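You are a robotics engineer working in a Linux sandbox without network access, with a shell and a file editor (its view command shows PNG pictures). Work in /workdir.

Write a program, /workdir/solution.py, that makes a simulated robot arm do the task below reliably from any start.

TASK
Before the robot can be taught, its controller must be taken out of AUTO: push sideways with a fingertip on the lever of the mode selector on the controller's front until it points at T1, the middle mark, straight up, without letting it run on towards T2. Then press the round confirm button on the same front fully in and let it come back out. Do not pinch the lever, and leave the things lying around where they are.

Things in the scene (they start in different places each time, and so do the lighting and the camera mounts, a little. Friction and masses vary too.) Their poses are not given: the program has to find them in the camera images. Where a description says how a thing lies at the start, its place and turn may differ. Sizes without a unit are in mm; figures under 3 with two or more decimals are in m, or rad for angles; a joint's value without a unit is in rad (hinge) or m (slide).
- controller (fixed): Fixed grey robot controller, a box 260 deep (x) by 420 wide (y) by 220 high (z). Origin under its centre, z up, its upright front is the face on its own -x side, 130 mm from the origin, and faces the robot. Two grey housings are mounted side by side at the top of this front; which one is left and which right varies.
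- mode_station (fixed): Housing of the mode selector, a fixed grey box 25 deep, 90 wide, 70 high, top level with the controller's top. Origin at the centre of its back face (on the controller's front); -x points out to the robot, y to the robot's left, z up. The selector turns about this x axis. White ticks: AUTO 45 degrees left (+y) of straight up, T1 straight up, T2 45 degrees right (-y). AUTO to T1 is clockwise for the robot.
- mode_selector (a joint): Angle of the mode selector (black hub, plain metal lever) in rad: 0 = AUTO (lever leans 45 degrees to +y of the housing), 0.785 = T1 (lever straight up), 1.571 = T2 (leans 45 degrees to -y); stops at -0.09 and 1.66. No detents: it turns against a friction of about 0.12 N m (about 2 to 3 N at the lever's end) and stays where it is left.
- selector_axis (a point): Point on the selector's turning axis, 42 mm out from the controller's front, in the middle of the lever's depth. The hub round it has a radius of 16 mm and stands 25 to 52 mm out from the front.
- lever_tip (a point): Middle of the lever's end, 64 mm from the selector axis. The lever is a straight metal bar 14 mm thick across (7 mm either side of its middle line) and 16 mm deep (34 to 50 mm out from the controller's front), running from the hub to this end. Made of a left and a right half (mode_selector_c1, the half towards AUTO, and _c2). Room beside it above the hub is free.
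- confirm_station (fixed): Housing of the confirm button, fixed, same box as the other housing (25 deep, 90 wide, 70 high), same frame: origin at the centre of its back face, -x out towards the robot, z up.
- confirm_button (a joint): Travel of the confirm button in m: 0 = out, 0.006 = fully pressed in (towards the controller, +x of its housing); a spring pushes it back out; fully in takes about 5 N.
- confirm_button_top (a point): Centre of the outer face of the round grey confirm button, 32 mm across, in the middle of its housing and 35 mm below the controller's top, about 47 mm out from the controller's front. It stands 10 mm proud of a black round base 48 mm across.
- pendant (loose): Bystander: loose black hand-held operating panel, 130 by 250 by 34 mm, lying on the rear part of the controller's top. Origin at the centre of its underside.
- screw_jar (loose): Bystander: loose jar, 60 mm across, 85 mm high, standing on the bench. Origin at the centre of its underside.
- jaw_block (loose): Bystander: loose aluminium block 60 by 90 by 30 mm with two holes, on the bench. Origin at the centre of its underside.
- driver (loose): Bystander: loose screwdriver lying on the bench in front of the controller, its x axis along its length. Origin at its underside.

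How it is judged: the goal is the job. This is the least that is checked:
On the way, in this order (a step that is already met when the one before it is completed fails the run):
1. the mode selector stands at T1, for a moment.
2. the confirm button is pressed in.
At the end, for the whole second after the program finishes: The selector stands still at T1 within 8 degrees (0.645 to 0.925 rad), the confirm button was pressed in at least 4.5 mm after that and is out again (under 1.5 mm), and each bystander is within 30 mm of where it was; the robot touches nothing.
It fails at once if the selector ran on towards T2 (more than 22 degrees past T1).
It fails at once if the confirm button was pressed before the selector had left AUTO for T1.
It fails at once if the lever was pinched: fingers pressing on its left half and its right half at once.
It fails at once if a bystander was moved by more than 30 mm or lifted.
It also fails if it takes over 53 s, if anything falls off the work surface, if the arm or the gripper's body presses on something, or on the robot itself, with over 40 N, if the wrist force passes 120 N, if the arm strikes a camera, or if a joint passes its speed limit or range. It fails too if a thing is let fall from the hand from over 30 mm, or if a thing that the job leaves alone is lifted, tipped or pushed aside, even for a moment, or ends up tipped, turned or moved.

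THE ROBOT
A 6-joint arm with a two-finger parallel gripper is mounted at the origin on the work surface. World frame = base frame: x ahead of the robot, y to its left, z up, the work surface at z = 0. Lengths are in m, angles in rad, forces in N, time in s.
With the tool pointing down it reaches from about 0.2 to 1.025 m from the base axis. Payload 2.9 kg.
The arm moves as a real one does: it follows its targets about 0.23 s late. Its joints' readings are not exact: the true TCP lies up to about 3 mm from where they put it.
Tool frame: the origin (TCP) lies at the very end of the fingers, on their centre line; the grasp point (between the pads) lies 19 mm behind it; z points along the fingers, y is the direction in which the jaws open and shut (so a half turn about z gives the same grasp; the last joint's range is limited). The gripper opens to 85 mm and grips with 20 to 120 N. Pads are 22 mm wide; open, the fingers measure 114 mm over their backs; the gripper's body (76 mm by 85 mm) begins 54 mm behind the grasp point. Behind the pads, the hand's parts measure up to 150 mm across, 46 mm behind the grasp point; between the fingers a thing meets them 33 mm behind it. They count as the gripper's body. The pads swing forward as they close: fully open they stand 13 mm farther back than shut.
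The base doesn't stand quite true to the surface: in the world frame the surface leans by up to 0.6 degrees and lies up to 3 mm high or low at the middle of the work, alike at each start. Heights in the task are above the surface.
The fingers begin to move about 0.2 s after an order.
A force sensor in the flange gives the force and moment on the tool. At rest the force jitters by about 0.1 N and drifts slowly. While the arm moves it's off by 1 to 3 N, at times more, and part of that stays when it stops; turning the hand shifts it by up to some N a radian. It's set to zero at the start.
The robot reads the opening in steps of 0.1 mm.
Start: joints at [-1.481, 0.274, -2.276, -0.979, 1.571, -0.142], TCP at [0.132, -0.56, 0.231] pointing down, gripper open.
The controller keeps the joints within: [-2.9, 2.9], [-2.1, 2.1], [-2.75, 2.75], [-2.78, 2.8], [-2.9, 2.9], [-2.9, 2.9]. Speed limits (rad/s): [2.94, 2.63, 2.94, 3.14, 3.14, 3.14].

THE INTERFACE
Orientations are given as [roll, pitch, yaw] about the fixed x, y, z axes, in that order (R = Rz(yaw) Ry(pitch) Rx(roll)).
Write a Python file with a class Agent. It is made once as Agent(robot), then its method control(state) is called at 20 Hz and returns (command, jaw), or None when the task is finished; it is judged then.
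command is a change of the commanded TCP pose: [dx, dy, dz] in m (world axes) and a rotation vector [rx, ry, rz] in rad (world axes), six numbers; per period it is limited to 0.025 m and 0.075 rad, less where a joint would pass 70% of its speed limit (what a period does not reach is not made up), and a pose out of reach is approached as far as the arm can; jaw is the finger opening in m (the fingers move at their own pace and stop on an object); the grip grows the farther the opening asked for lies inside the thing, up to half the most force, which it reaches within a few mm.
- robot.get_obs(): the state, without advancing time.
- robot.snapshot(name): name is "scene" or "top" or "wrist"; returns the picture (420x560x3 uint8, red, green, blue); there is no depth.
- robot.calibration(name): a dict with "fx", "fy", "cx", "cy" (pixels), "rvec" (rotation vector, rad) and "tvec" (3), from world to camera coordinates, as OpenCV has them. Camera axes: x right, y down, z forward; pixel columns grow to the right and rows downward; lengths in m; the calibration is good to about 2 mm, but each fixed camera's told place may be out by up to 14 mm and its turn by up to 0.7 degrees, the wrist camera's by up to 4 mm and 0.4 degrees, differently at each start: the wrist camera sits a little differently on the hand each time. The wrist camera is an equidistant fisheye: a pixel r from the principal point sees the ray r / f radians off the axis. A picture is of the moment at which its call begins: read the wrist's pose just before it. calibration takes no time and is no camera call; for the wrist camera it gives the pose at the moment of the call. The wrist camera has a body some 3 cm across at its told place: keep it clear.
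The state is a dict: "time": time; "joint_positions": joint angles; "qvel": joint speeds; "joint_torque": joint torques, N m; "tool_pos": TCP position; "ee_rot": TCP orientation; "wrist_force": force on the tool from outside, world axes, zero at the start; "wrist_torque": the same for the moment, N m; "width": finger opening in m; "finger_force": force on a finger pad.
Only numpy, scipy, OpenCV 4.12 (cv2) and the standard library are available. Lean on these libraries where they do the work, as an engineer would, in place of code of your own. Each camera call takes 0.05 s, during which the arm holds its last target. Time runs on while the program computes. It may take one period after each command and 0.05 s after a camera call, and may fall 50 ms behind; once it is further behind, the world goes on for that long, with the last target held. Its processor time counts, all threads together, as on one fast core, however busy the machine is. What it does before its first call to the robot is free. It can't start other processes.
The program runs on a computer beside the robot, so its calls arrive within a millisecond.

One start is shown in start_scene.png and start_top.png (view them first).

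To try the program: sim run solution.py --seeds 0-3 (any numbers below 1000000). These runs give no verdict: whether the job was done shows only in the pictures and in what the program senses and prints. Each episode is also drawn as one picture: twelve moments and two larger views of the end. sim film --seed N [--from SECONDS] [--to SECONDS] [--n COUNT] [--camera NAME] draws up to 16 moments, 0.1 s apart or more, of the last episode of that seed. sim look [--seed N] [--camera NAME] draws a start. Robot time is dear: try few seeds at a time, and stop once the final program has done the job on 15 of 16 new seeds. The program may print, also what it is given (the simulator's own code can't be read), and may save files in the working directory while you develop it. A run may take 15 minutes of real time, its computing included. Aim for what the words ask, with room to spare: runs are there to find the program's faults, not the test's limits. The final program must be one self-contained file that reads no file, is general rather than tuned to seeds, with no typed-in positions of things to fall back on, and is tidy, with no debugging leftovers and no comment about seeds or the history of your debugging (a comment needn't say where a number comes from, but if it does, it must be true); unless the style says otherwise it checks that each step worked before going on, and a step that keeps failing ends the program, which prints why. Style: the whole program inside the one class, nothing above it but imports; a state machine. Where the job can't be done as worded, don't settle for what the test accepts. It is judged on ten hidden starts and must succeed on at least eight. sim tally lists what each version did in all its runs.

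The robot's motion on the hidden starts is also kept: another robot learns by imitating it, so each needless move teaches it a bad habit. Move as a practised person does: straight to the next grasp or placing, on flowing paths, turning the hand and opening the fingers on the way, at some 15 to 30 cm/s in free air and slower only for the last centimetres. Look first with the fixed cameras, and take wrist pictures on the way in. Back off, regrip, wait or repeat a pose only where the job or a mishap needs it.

View /workdir/start_scene.png

View /workdir/start_top.png

```bash
cd /workdir; ls -la; sim --help; python3 -c "import cv2, scipy; print(cv2.__version__, scipy.__version__)"; nproc
```

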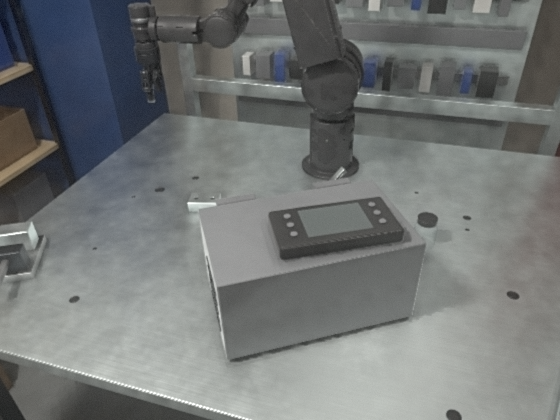

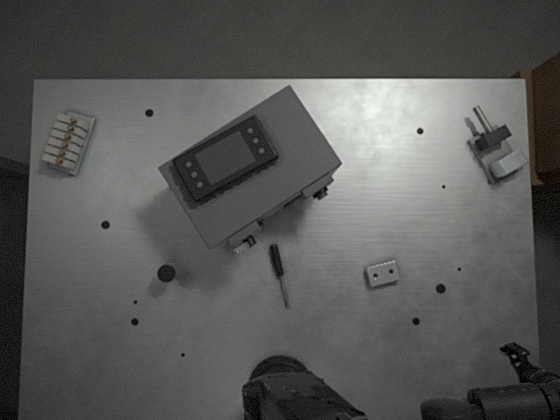

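```text
total 608
drwxr-xr-x  3 agent agent   4096 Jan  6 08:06 .
drwxr-xr-x 23 root  root    4096 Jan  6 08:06 ..
drwxr-xr-x  2 agent agent   4096 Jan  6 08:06 pics
-rw-r--r--  1 agent agent 290715 Jan  1  1970 start_scene.png
-rw-r--r--  1 agent agent 318163 Jan  1  1970 start_top.png
usage: sim [-h] {run,look,film,tally} ...

positional arguments:
  {run,look,film,tally}

options:
  -h, --help            show this help message and exit
4.12.0 1.16.1
4
```

```bash
cd /workdir; sim run -h; sim look -h; sim film -h; for s in 1 2 3 4 5 6; do sim look --seed $s --camera top; done; sim look --seed 1 --camera wrist; sim look --seed 1; ls pics
```

```text
usage: sim run [-h] [--seeds SEEDS] [--film] program

positional arguments:
  program

options:
  -h, --help     show this help message and exit
  --seeds SEEDS
  --film
usage: sim look [-h] [--seed SEED] [--camera CAMERA]

options:
  -h, --help       show this help message and exit
  --seed SEED
  --camera CAMERA
usage: sim film [-h] [--seed SEED] [--from START] [--to STOP] [--n N]
                [--camera CAMERA]

options:
  -h, --help       show this help message and exit
  --seed SEED
  --from START
  --to STOP
  --n N
  --camera CAMERA
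picture: /workdir/pics/look_1.png
picture: /workdir/pics/look_2.png
picture: /workdir/pics/look_3.png
picture: /workdir/pics/look_4.png
picture: /workdir/pics/look_5.png
picture: /workdir/pics/look_6.png
picture: /workdir/pics/look_7.png
picture: /workdir/pics/look_8.png
look_1.png
look_2.png
look_3.png
look_4.png
look_5.png
look_6.png
look_7.png
look_8.png
```

```bash
cd /workdir; python3 -c "
import cv2,numpy as np
I=[cv2.imread(f'pics/look_{i}.png') for i in range(1,9)]
print([i.shape for i in I])
I=[cv2.resize(i,(560,420)) for i in I]
cv2.imwrite('m.png',np.vstack([np.hstack(I[0:3]),np.hstack(I[3:6]),np.hstack([I[6],I[7],I[7]*0])]))"
```

View /workdir/m.png

```text
[(420, 560, 3), (420, 560, 3), (420, 560, 3), (420, 560, 3), (420, 560, 3), (420, 560, 3), (420, 560, 3), (420, 560, 3)]
```

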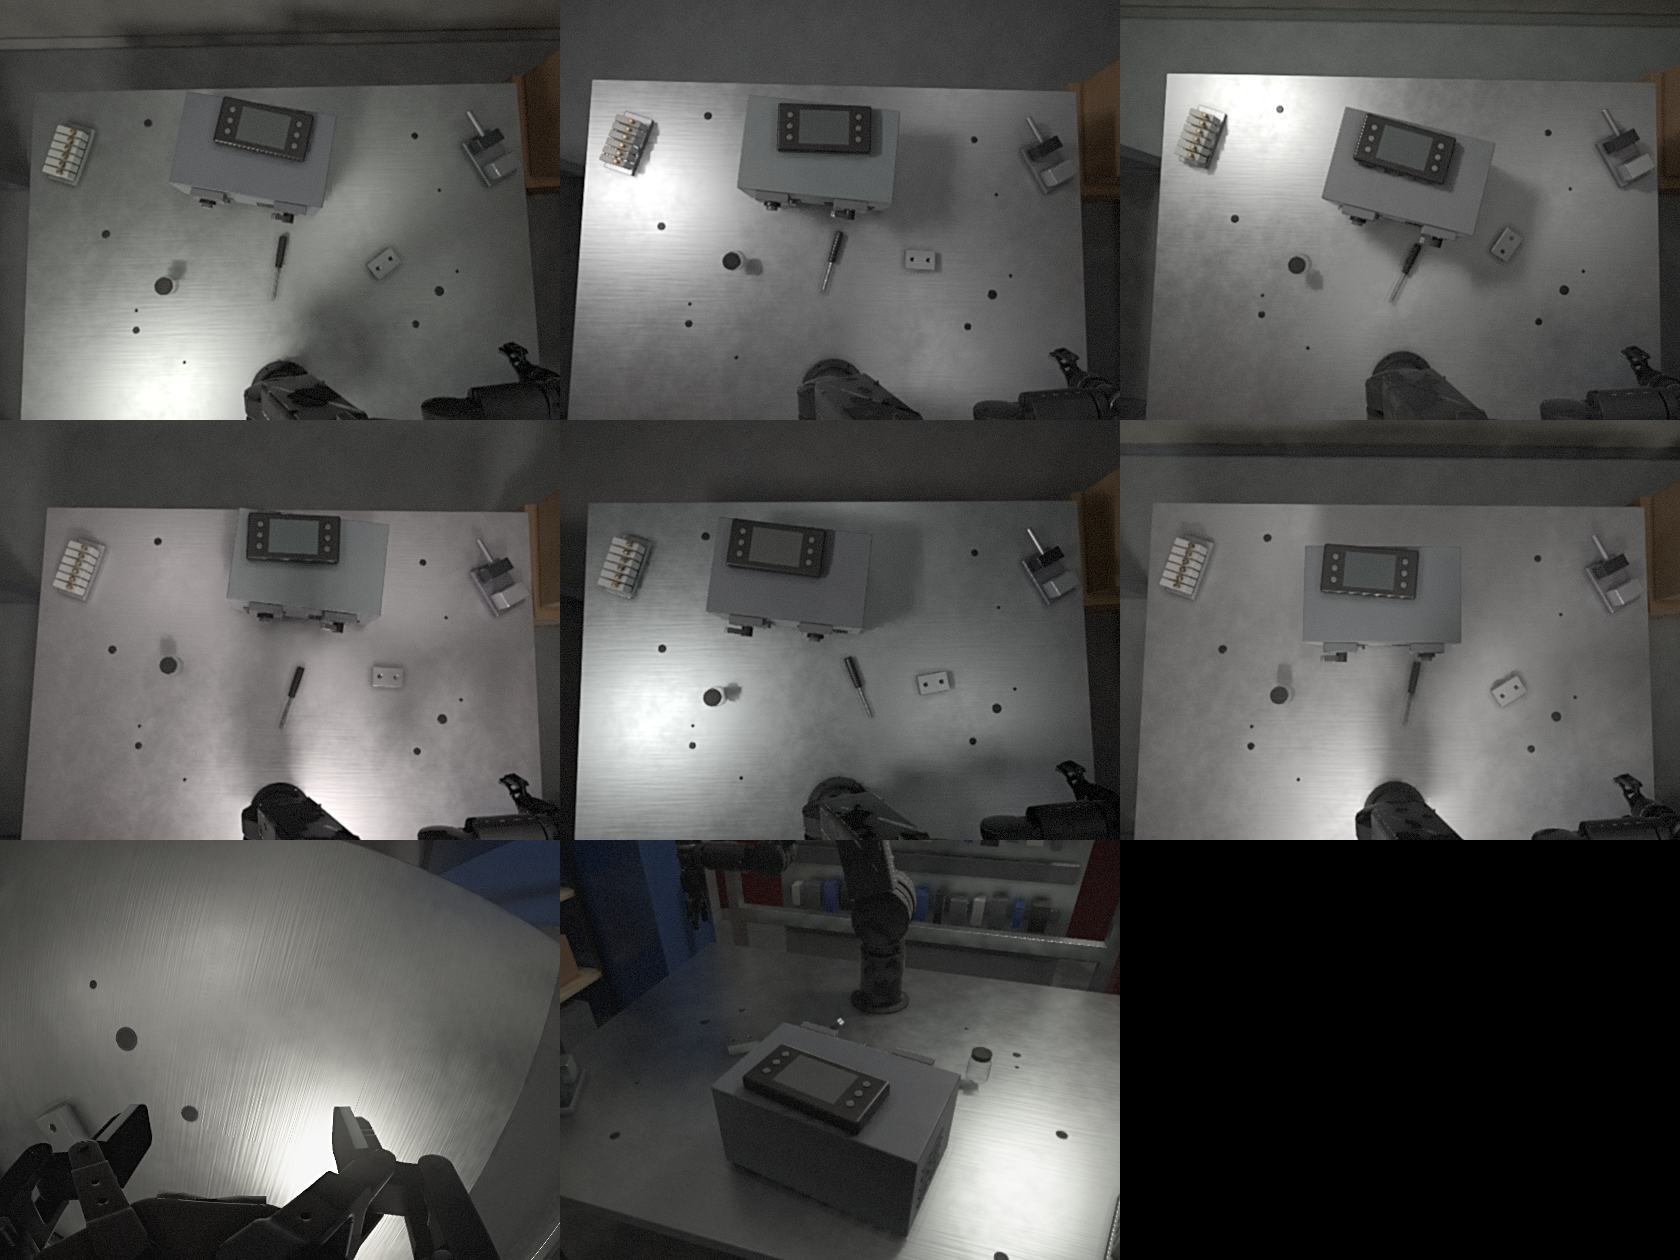

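```bash
cd /workdir; mkdir -p d0; cat > grab.py <<'E'
import numpy as np, pickle, os
class Agent:
    def __init__(s, robot): s.r=robot
    def control(s, st):
        d={n:(s.r.calibration(n), s.r.snapshot(n)) for n in ("top","scene","wrist")}
        d['st']=st
        n=len(os.listdir('/workdir/d0'))
        pickle.dump(d,open(f'/workdir/d0/{n}.pkl','wb'))
        if n<2:
            print(st)
            for k in ("top","scene","wrist"): print(k,d[k][0])
        return None
E
time sim run grab.py --seeds 0-11; ls d0; sim tally
```

```text
seed 0: ran (1.45 s)
  peaks (forces smoothed over 0.04 s; joint_speed as a share of its limit): {'wrist_N': 0.04, 'joint_speed': 0.0}
seed 1: ran (1.45 s)
  peaks (forces smoothed over 0.04 s; joint_speed as a share of its limit): {'wrist_N': 0.04, 'joint_speed': 0.0}
seed 2: ran (1.45 s)
  peaks (forces smoothed over 0.04 s; joint_speed as a share of its limit): {'wrist_N': 0.04, 'joint_speed': 0.0}
  printed:
    {'time': 0.0, 'joint_positions': array([-1.4812935 ,  0.2742981 , -2.27618728, -0.97846773,  1.57079543,
           -0.14229233]), 'qvel': array([-0.00036599, -0.00044661,  0.00088581,  0.0005628 ,  0.00074966,
           -0.00088404]), 'joint_torque': array([ 1.41763137e-01, -5.01213397e+01,  2.01392229e+01, -6.36800115e+00,
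           -2.16441098e-03, -1.12434023e-02]), 'tool_pos': array([ 0.13203443, -0.55923309,  0.23078943]), 'ee_rot': array([-3.14142035e+00,  1.20910583e-03, -1.33900106e+00]), 'wrist_force': array([0., 0., 0.]), 'wrist_torque': array([-0.00010071,  0.0009531 ,  0.00071872]), 'finger_force': 0.0, 'width': 0.085377}
    top {'fx': 411.68584844043363, 'fy': 411.68584844043363, 'cx': 275.5668174124174, 'cy': 209.6556747015894, 'rvec': array([ 2.20092096, -2.16908206,  0.13137306]), 'tvec': array([-0.00509961,  0.57125222,  1.27103355])}
    scene {'fx': 468.0335124518953, 'fy': 468.0335124518953, 'cx': 283.26135470269196, 'cy': 216.2065256769858, 'rvec': array([ 1.43095833,  1.96308019, -0.99078074]), 'tvec': array([ 0.16419954, -0.21331549,  1.62597606])}
    wrist {'fx': 325.19226210127806, 'fy': 325.19226210127806, 'cx': 280.7338883637181, 'cy': 211.0065816283754, 'rvec': array([-0.35494511,  3.05904551,  0.4279568 ]), 'tvec': array([-0.01721124,  0.51693444,  0.53632358])}
seed 3: ran (1.45 s)
  peaks (forces smoothed over 0.04 s; joint_speed as a share of its limit): {'wrist_N': 0.04, 'joint_speed': 0.0}
  printed:
    {'time': 0.0, 'joint_positions': array([-1.48129912,  0.27429706, -2.27619307, -0.97846839,  1.57080953,
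           -0.14230004]), 'qvel': array([-0.00054099,  0.00056046,  0.00032636,  0.00077433, -0.00010414,
           -0.0006345 ]), 'joint_torque': array([ 1.28781792e-01, -5.01443095e+01,  2.01357287e+01, -6.35060047e+00,
            5.15458649e-03, -2.29525301e-03]), 'tool_pos': array([ 0.13203422, -0.55923072,  0.2307876 ]), 'ee_rot': array([-3.14140579e+00,  1.21115016e-03, -1.33899898e+00]), 'wrist_force': array([0., 0., 0.]), 'wrist_torque': array([-0.00516471,  0.00080894,  0.00393719]), 'finger_force': 0.0, 'width': 0.085377}
    top {'fx': 411.68584844043363, 'fy': 411.68584844043363, 'cx': 275.5668174124174, 'cy': 209.6556747015894, 'rvec': array([ 2.21495753, -2.16323191,  0.06371084]), 'tvec': array([0.01089535, 0.54029444, 1.28760501])}
    scene {'fx': 468.0335124518953, 'fy': 468.0335124518953, 'cx': 283.26135470269196, 'cy': 216.2065256769858, 'rvec': array([ 1.43417077,  1.9605747 , -0.98278206]), 'tvec': array([ 0.16738072, -0.21505985,  1.62547279])}
    wrist {'fx': 325.19226210127806, 'fy': 325.19226210127806, 'cx': 280.7338883637181, 'cy': 211.0065816283754, 'rvec': array([-0.35494511,  3.05904551,  0.4279568 ]), 'tvec': array([-0.01720811,  0.51693129,  0.53632576])}
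seed 4: ran (1.45 s)
  peaks (forces smoothed over 0.04 s; joint_speed as a share of its limit): {'wrist_N': 0.04, 'joint_speed': 0.0}
seed 5: ran (1.45 s)
  peaks (forces smoothed over 0.04 s; joint_speed as a share of its limit): {'wrist_N': 0.04, 'joint_speed': 0.0}
seed 6: ran (1.45 s)
  peaks (forces smoothed over 0.04 s; joint_speed as a share of its limit): {'wrist_N': 0.04, 'joint_speed': 0.0}
seed 7: ran (1.45 s)
  peaks (forces smoothed over 0.04 s; joint_speed as a share of its limit): {'wrist_N': 0.04, 'joint_speed': 0.0}
seed 8: ran (1.45 s)
  peaks (forces smoothed over 0.04 s; joint_speed as a share of its limit): {'wrist_N': 0.04, 'joint_speed': 0.0}
seed 9: ran (1.45 s)
  peaks (forces smoothed over 0.04 s; joint_speed as a share of its limit): {'wrist_N': 0.04, 'joint_speed': 0.0}
seed 10: ran (1.45 s)
  peaks (forces smoothed over 0.04 s; joint_speed as a share of its limit): {'wrist_N': 0.04, 'joint_speed': 0.0}
seed 11: ran (1.45 s)
  peaks (forces smoothed over 0.04 s; joint_speed as a share of its limit): {'wrist_N': 0.04, 'joint_speed': 0.0}
12 run
0.pkl
1.pkl
10.pkl
11.pkl
2.pkl
3.pkl
4.pkl
5.pkl
6.pkl
7.pkl
8.pkl
9.pkl
version 1, grab.py: 12 runs, on seeds 0-11; peak wrist force 0 N, highest fall 0 mm, largest shift of a thing to be left alone 0 mm
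The program as it stands hasn't run.

real	0m16.200s
user	0m0.049s
sys	0m0.001s
```

```bash
cd /workdir; cat > u.py <<'E'
import numpy as np, pickle, cv2
from scipy.spatial.transform import Rotation as Ro
np.set_printoptions(precision=4,suppress=True)
def load(p): return pickle.load(open(p,'rb'))
def pose(c):
    R=Ro.from_rotvec(c['rvec']).as_matrix(); return R.T,-R.T@c['tvec']
E
python3 -c "
from u import *
T=[];S=[]
for i in range(12):
    d=load(f'd0/{i}.pkl')
    R,p=pose(d['wrist'][0]); Rt=Ro.from_euler('xyz',d['st']['ee_rot']).as_matrix()
    if i<2: print(Rt.T@R, Rt.T@(p-d['st']['tool_pos']))
    print(pose(d['top'][0])[1],pose(d['scene'][0])[1])
    T.append(cv2.resize(d['top'][1][60:290,120:420,::-1],None,fx=1.6,fy=1.6,interpolation=cv2.INTER_CUBIC));S.append(d['scene'][1][:,:,::-1])
cv2.imwrite('m.png',np.vstack([np.hstack(T[i:i+4]) for i in (0,4,8)]))
cv2.imwrite('m2.png',np.vstack([np.hstack(S[i:i+3]) for i in (0,3,6,9)]))
"
```

View /workdir/m.png

View /workdir/m2.png

```text
[[-0.0007 -0.9619 -0.2733]
 [ 1.     -0.0009  0.0005]
 [-0.0007 -0.2733  0.9619]] [ 0.0695  0.0175 -0.1431]
[0.4607 0.0193 1.3181] [1.4044 0.2878 0.8132]
[[-0.0007 -0.9619 -0.2733]
 [ 1.     -0.0009  0.0004]
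 [-0.0007 -0.2733  0.9619]] [ 0.0695  0.0175 -0.1431]
[0.4486 0.0356 1.3189] [1.4025 0.3014 0.8114]
[0.4301 0.0224 1.3047] [1.392  0.2697 0.7876]
[0.4575 0.0088 1.29  ] [1.3858 0.2889 0.8336]
[0.4678 0.0076 1.3027] [1.3894 0.2898 0.825 ]
[0.4442 0.0316 1.2946] [1.3959 0.2817 0.8161]
[0.4328 0.0082 1.3046] [1.4011 0.3105 0.8197]
[0.4248 0.0087 1.2908] [1.3778 0.2782 0.7896]
[0.4497 0.0236 1.3133] [1.3884 0.3002 0.8025]
[0.466  0.0245 1.3072] [1.4236 0.2928 0.7888]
[0.4717 0.0053 1.3165] [1.3888 0.301  0.8155]
[0.4369 0.0115 1.3185] [1.3791 0.3074 0.8125]
```

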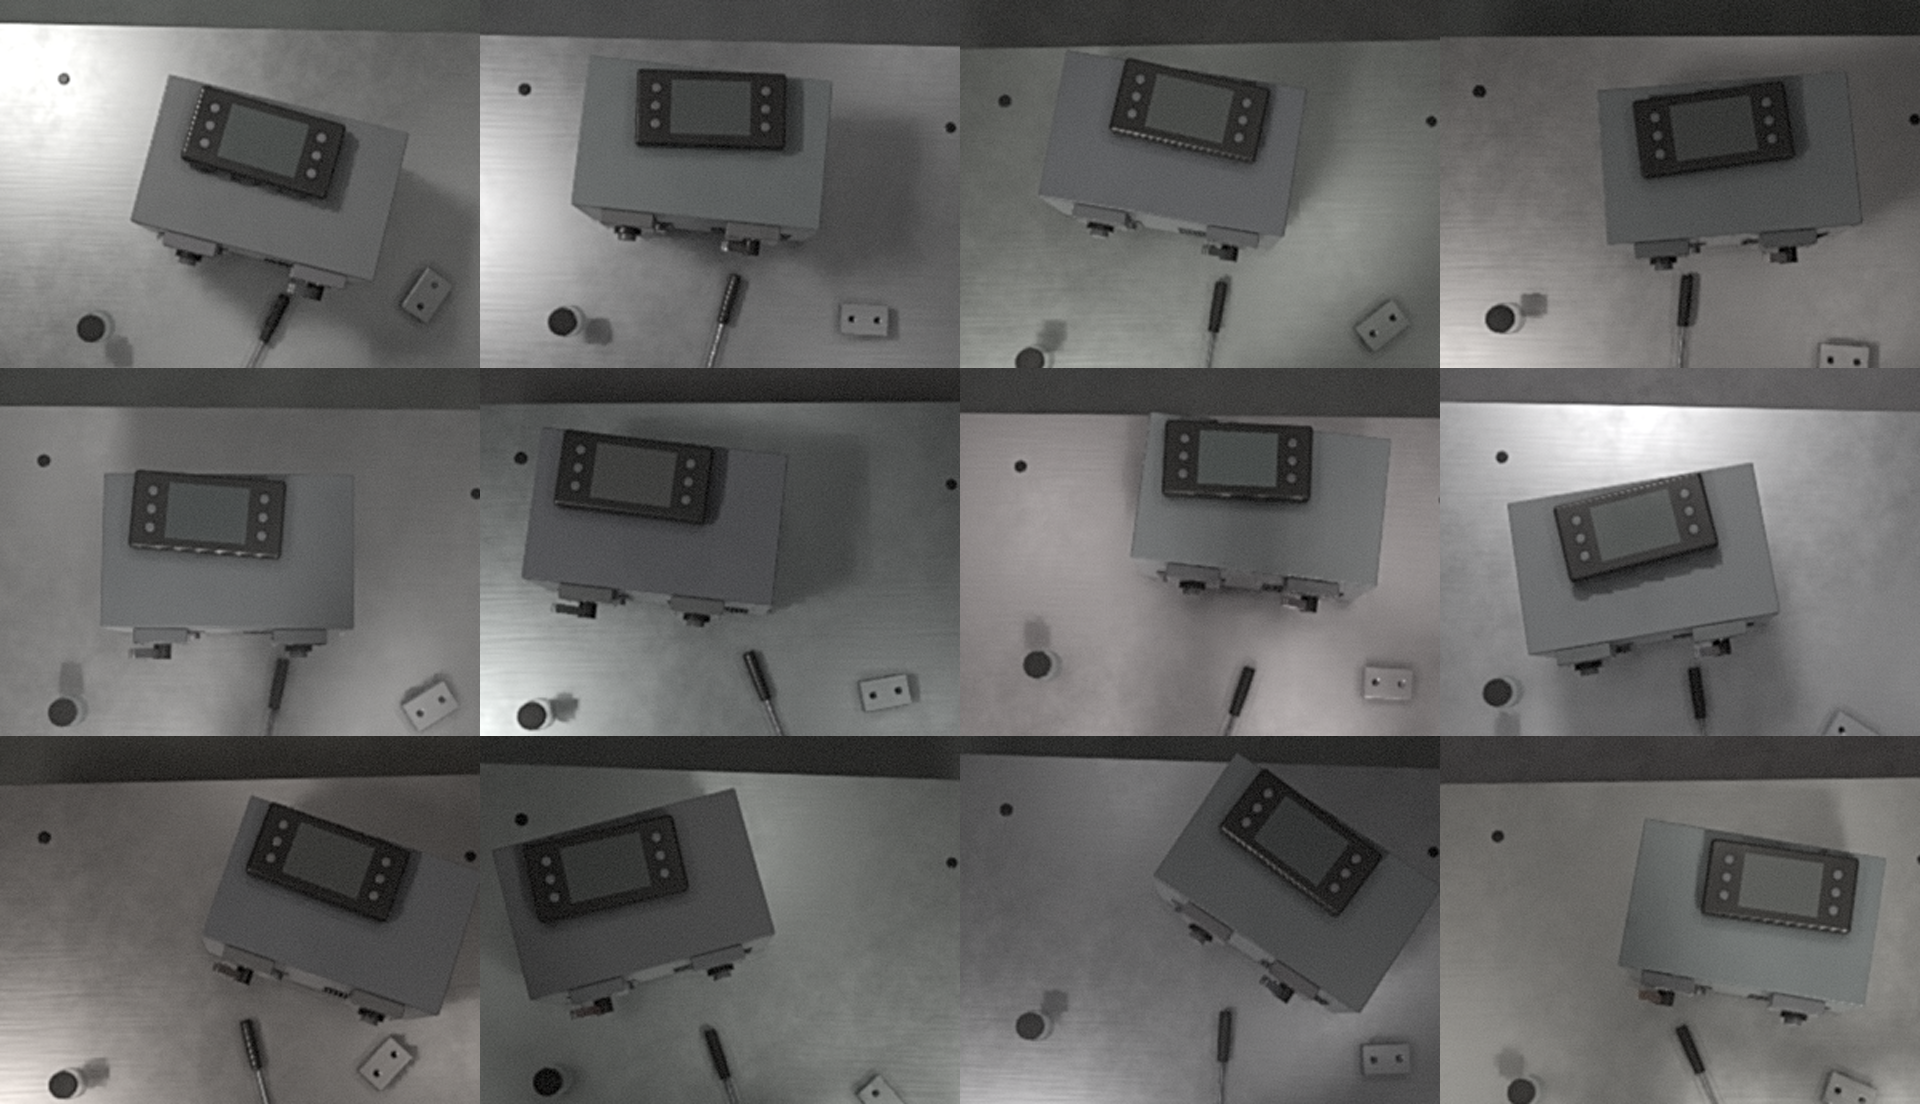

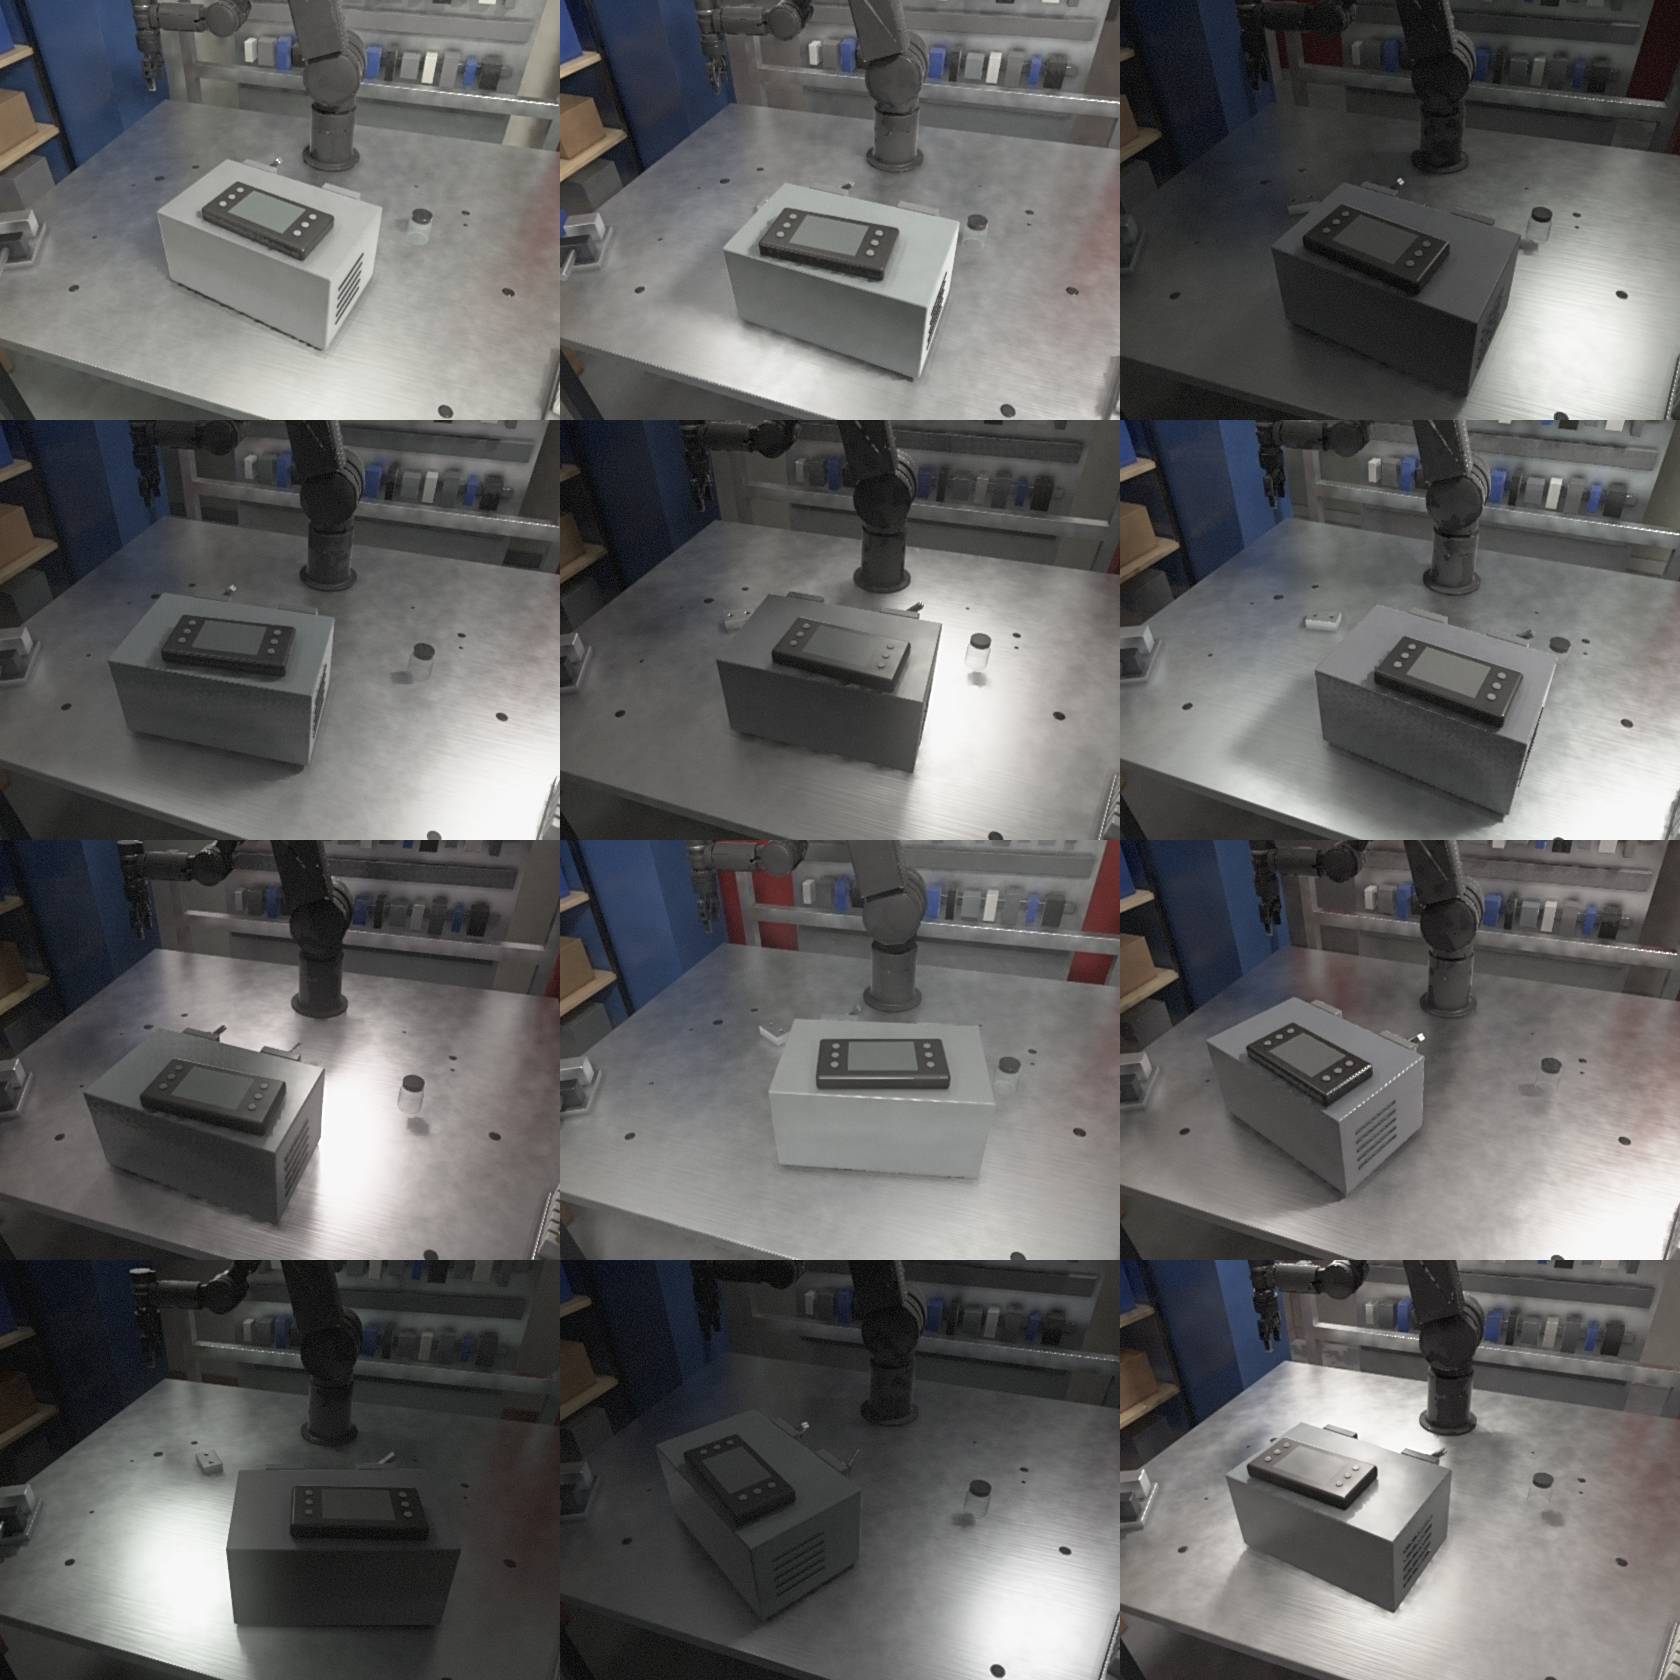

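```bash
cd /workdir; cat > coarse.py <<'E'
from u import *
import time
def project(c,P):
    q=P@Ro.from_rotvec(c['rvec']).as_matrix().T+c['tvec']
    return q[...,:2]/q[...,2:]*[c['fx'],c['fy']]+[c['cx'],c['cy']]
def plane(img,c,o,a,b,n,m):
    R=Ro.from_rotvec(c['rvec']).as_matrix();K=np.array([[c['fx'],0,c['cx']],[0,c['fy'],c['cy']],[0,0,1]])
    H=K@np.column_stack([R@b,R@a,R@o+c['tvec']])
    return cv2.warpPerspective(img,H,(m,n),flags=cv2.INTER_LINEAR|cv2.WARP_INVERSE_MAP,borderMode=cv2.BORDER_REPLICATE)
def axes(y): return np.array([np.cos(y),np.sin(y),0]),np.array([-np.sin(y),np.cos(y),0])
def search(L,c,cen,yaws,px,span):
    res=[]
    hx,hy=round(.13/px),round(.21/px); s=round(span/px)
    for yaw in yaws:
        a,b=axes(yaw); n,m=2*(s+hx)+1,2*(s+hy)+1
        o=cen-a*px*(s+hx)-b*px*(s+hy)
        I=plane(L,c,o,a*px,b*px,n,m)
        gx=cv2.blur(cv2.Sobel(I,-1,0,1,ksize=1),(9,1)); gy=cv2.blur(cv2.Sobel(I,-1,1,0,ksize=1),(1,9))
        ex=np.abs(gx);ex=ex/(ex+.06); ey=np.abs(gy); ey=ey/(ey+.06)
        ex=cv2.blur(ex,(2*hy+1,1)); ey=cv2.blur(ey,(1,2*hx+1))
        k=2*s+1
        S=ex[:k,hy:hy+k]*ex[2*hx:,hy:hy+k]*ey[hx:hx+k,:k]*ey[hx:hx+k,2*hy:]
        _,v,_,(j,i)=cv2.minMaxLoc(S)
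        res.append((v**.25,yaw,cen+a*px*(i-s)+b*px*(j-s)))
    return sorted(res,key=lambda r:-r[0])
def find(img,c):
    L=np.log(cv2.GaussianBlur(img.astype(np.float32).mean(2),(0,0),.8)+8)
    r=search(L,c,np.array([.65,0,.22]),np.radians(np.arange(-60,61,2)),.004,.36)
    v,yaw,cen=r[0]
    alt=[q[0] for q in r if abs(q[1]-yaw)>.12 or np.linalg.norm(q[2]-cen)>.03][0]
    f=search(L,c,cen,yaw+np.radians(np.arange(-2,2.1,.5)),.002,.012)
    return f[0],v,alt
if __name__=='__main__':
    T=[];cv2.setNumThreads(1)
    for i in range(12):
        d=load(f'd0/{i}.pkl');c,img=d['top'];t=time.time()
        (v,yaw,cen),v0,alt=find(img,c)
        print(i,round(v,2),round(v0,2),round(alt,2),np.degrees(yaw).round(1),cen,round(np.degrees(np.arctan2(cen[1],cen[0]))),round(time.time()-t,2))
        a,b=axes(yaw)
        I=plane(img,c,cen-.10*a+.24*b,-a*.0006,-b*.0006,200,800)[:,:,::-1].astype(float)
        I=np.clip(I*150/np.median(I),0,255).astype(np.uint8)
        for q in (50,750): cv2.line(I,(q,0),(q,50),(0,0,255))
        cv2.line(I,(0,50),(50,50),(0,0,255));cv2.line(I,(750,50),(800,50),(0,0,255))
        T.append(I)
    cv2.imwrite('m.png',np.vstack([np.hstack(T[i:i+2]) for i in range(0,12,2)]))
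E
python3 coarse.py
```

View /workdir/m.png

```text
0 0.63 0.75 0.48 -13.0 [ 0.6323 -0.0064  0.22  ] -1 0.15
1 0.63 0.71 0.5 -5.0 [0.7202 0.055  0.22  ] 4 0.17
2 0.5 0.58 0.44 -11.5 [0.7005 0.0833 0.22  ] 7 0.18
3 0.6 0.65 0.44 4.0 [ 0.6865 -0.0636  0.22  ] -5 0.15
4 0.6 0.67 0.38 0.5 [0.644 0.036 0.22 ] 3 0.18
5 0.56 0.65 0.49 -7.0 [0.6879 0.1259 0.22  ] 10 0.15
6 0.46 0.62 0.43 -5.5 [ 0.7261 -0.0603  0.22  ] -5 0.14
7 0.68 0.79 0.48 11.5 [0.6174 0.1056 0.22  ] 10 0.16
8 0.61 0.64 0.49 -21.0 [ 0.6726 -0.1472  0.22  ] -12 0.16
9 0.75 0.79 0.51 16.5 [0.6782 0.1558 0.22  ] 13 0.17
10 0.61 0.72 0.48 -32.5 [ 0.6864 -0.1427  0.22  ] -12 0.14
11 0.56 0.68 0.42 -10.0 [ 0.6413 -0.0838  0.22  ] -7 0.15
```

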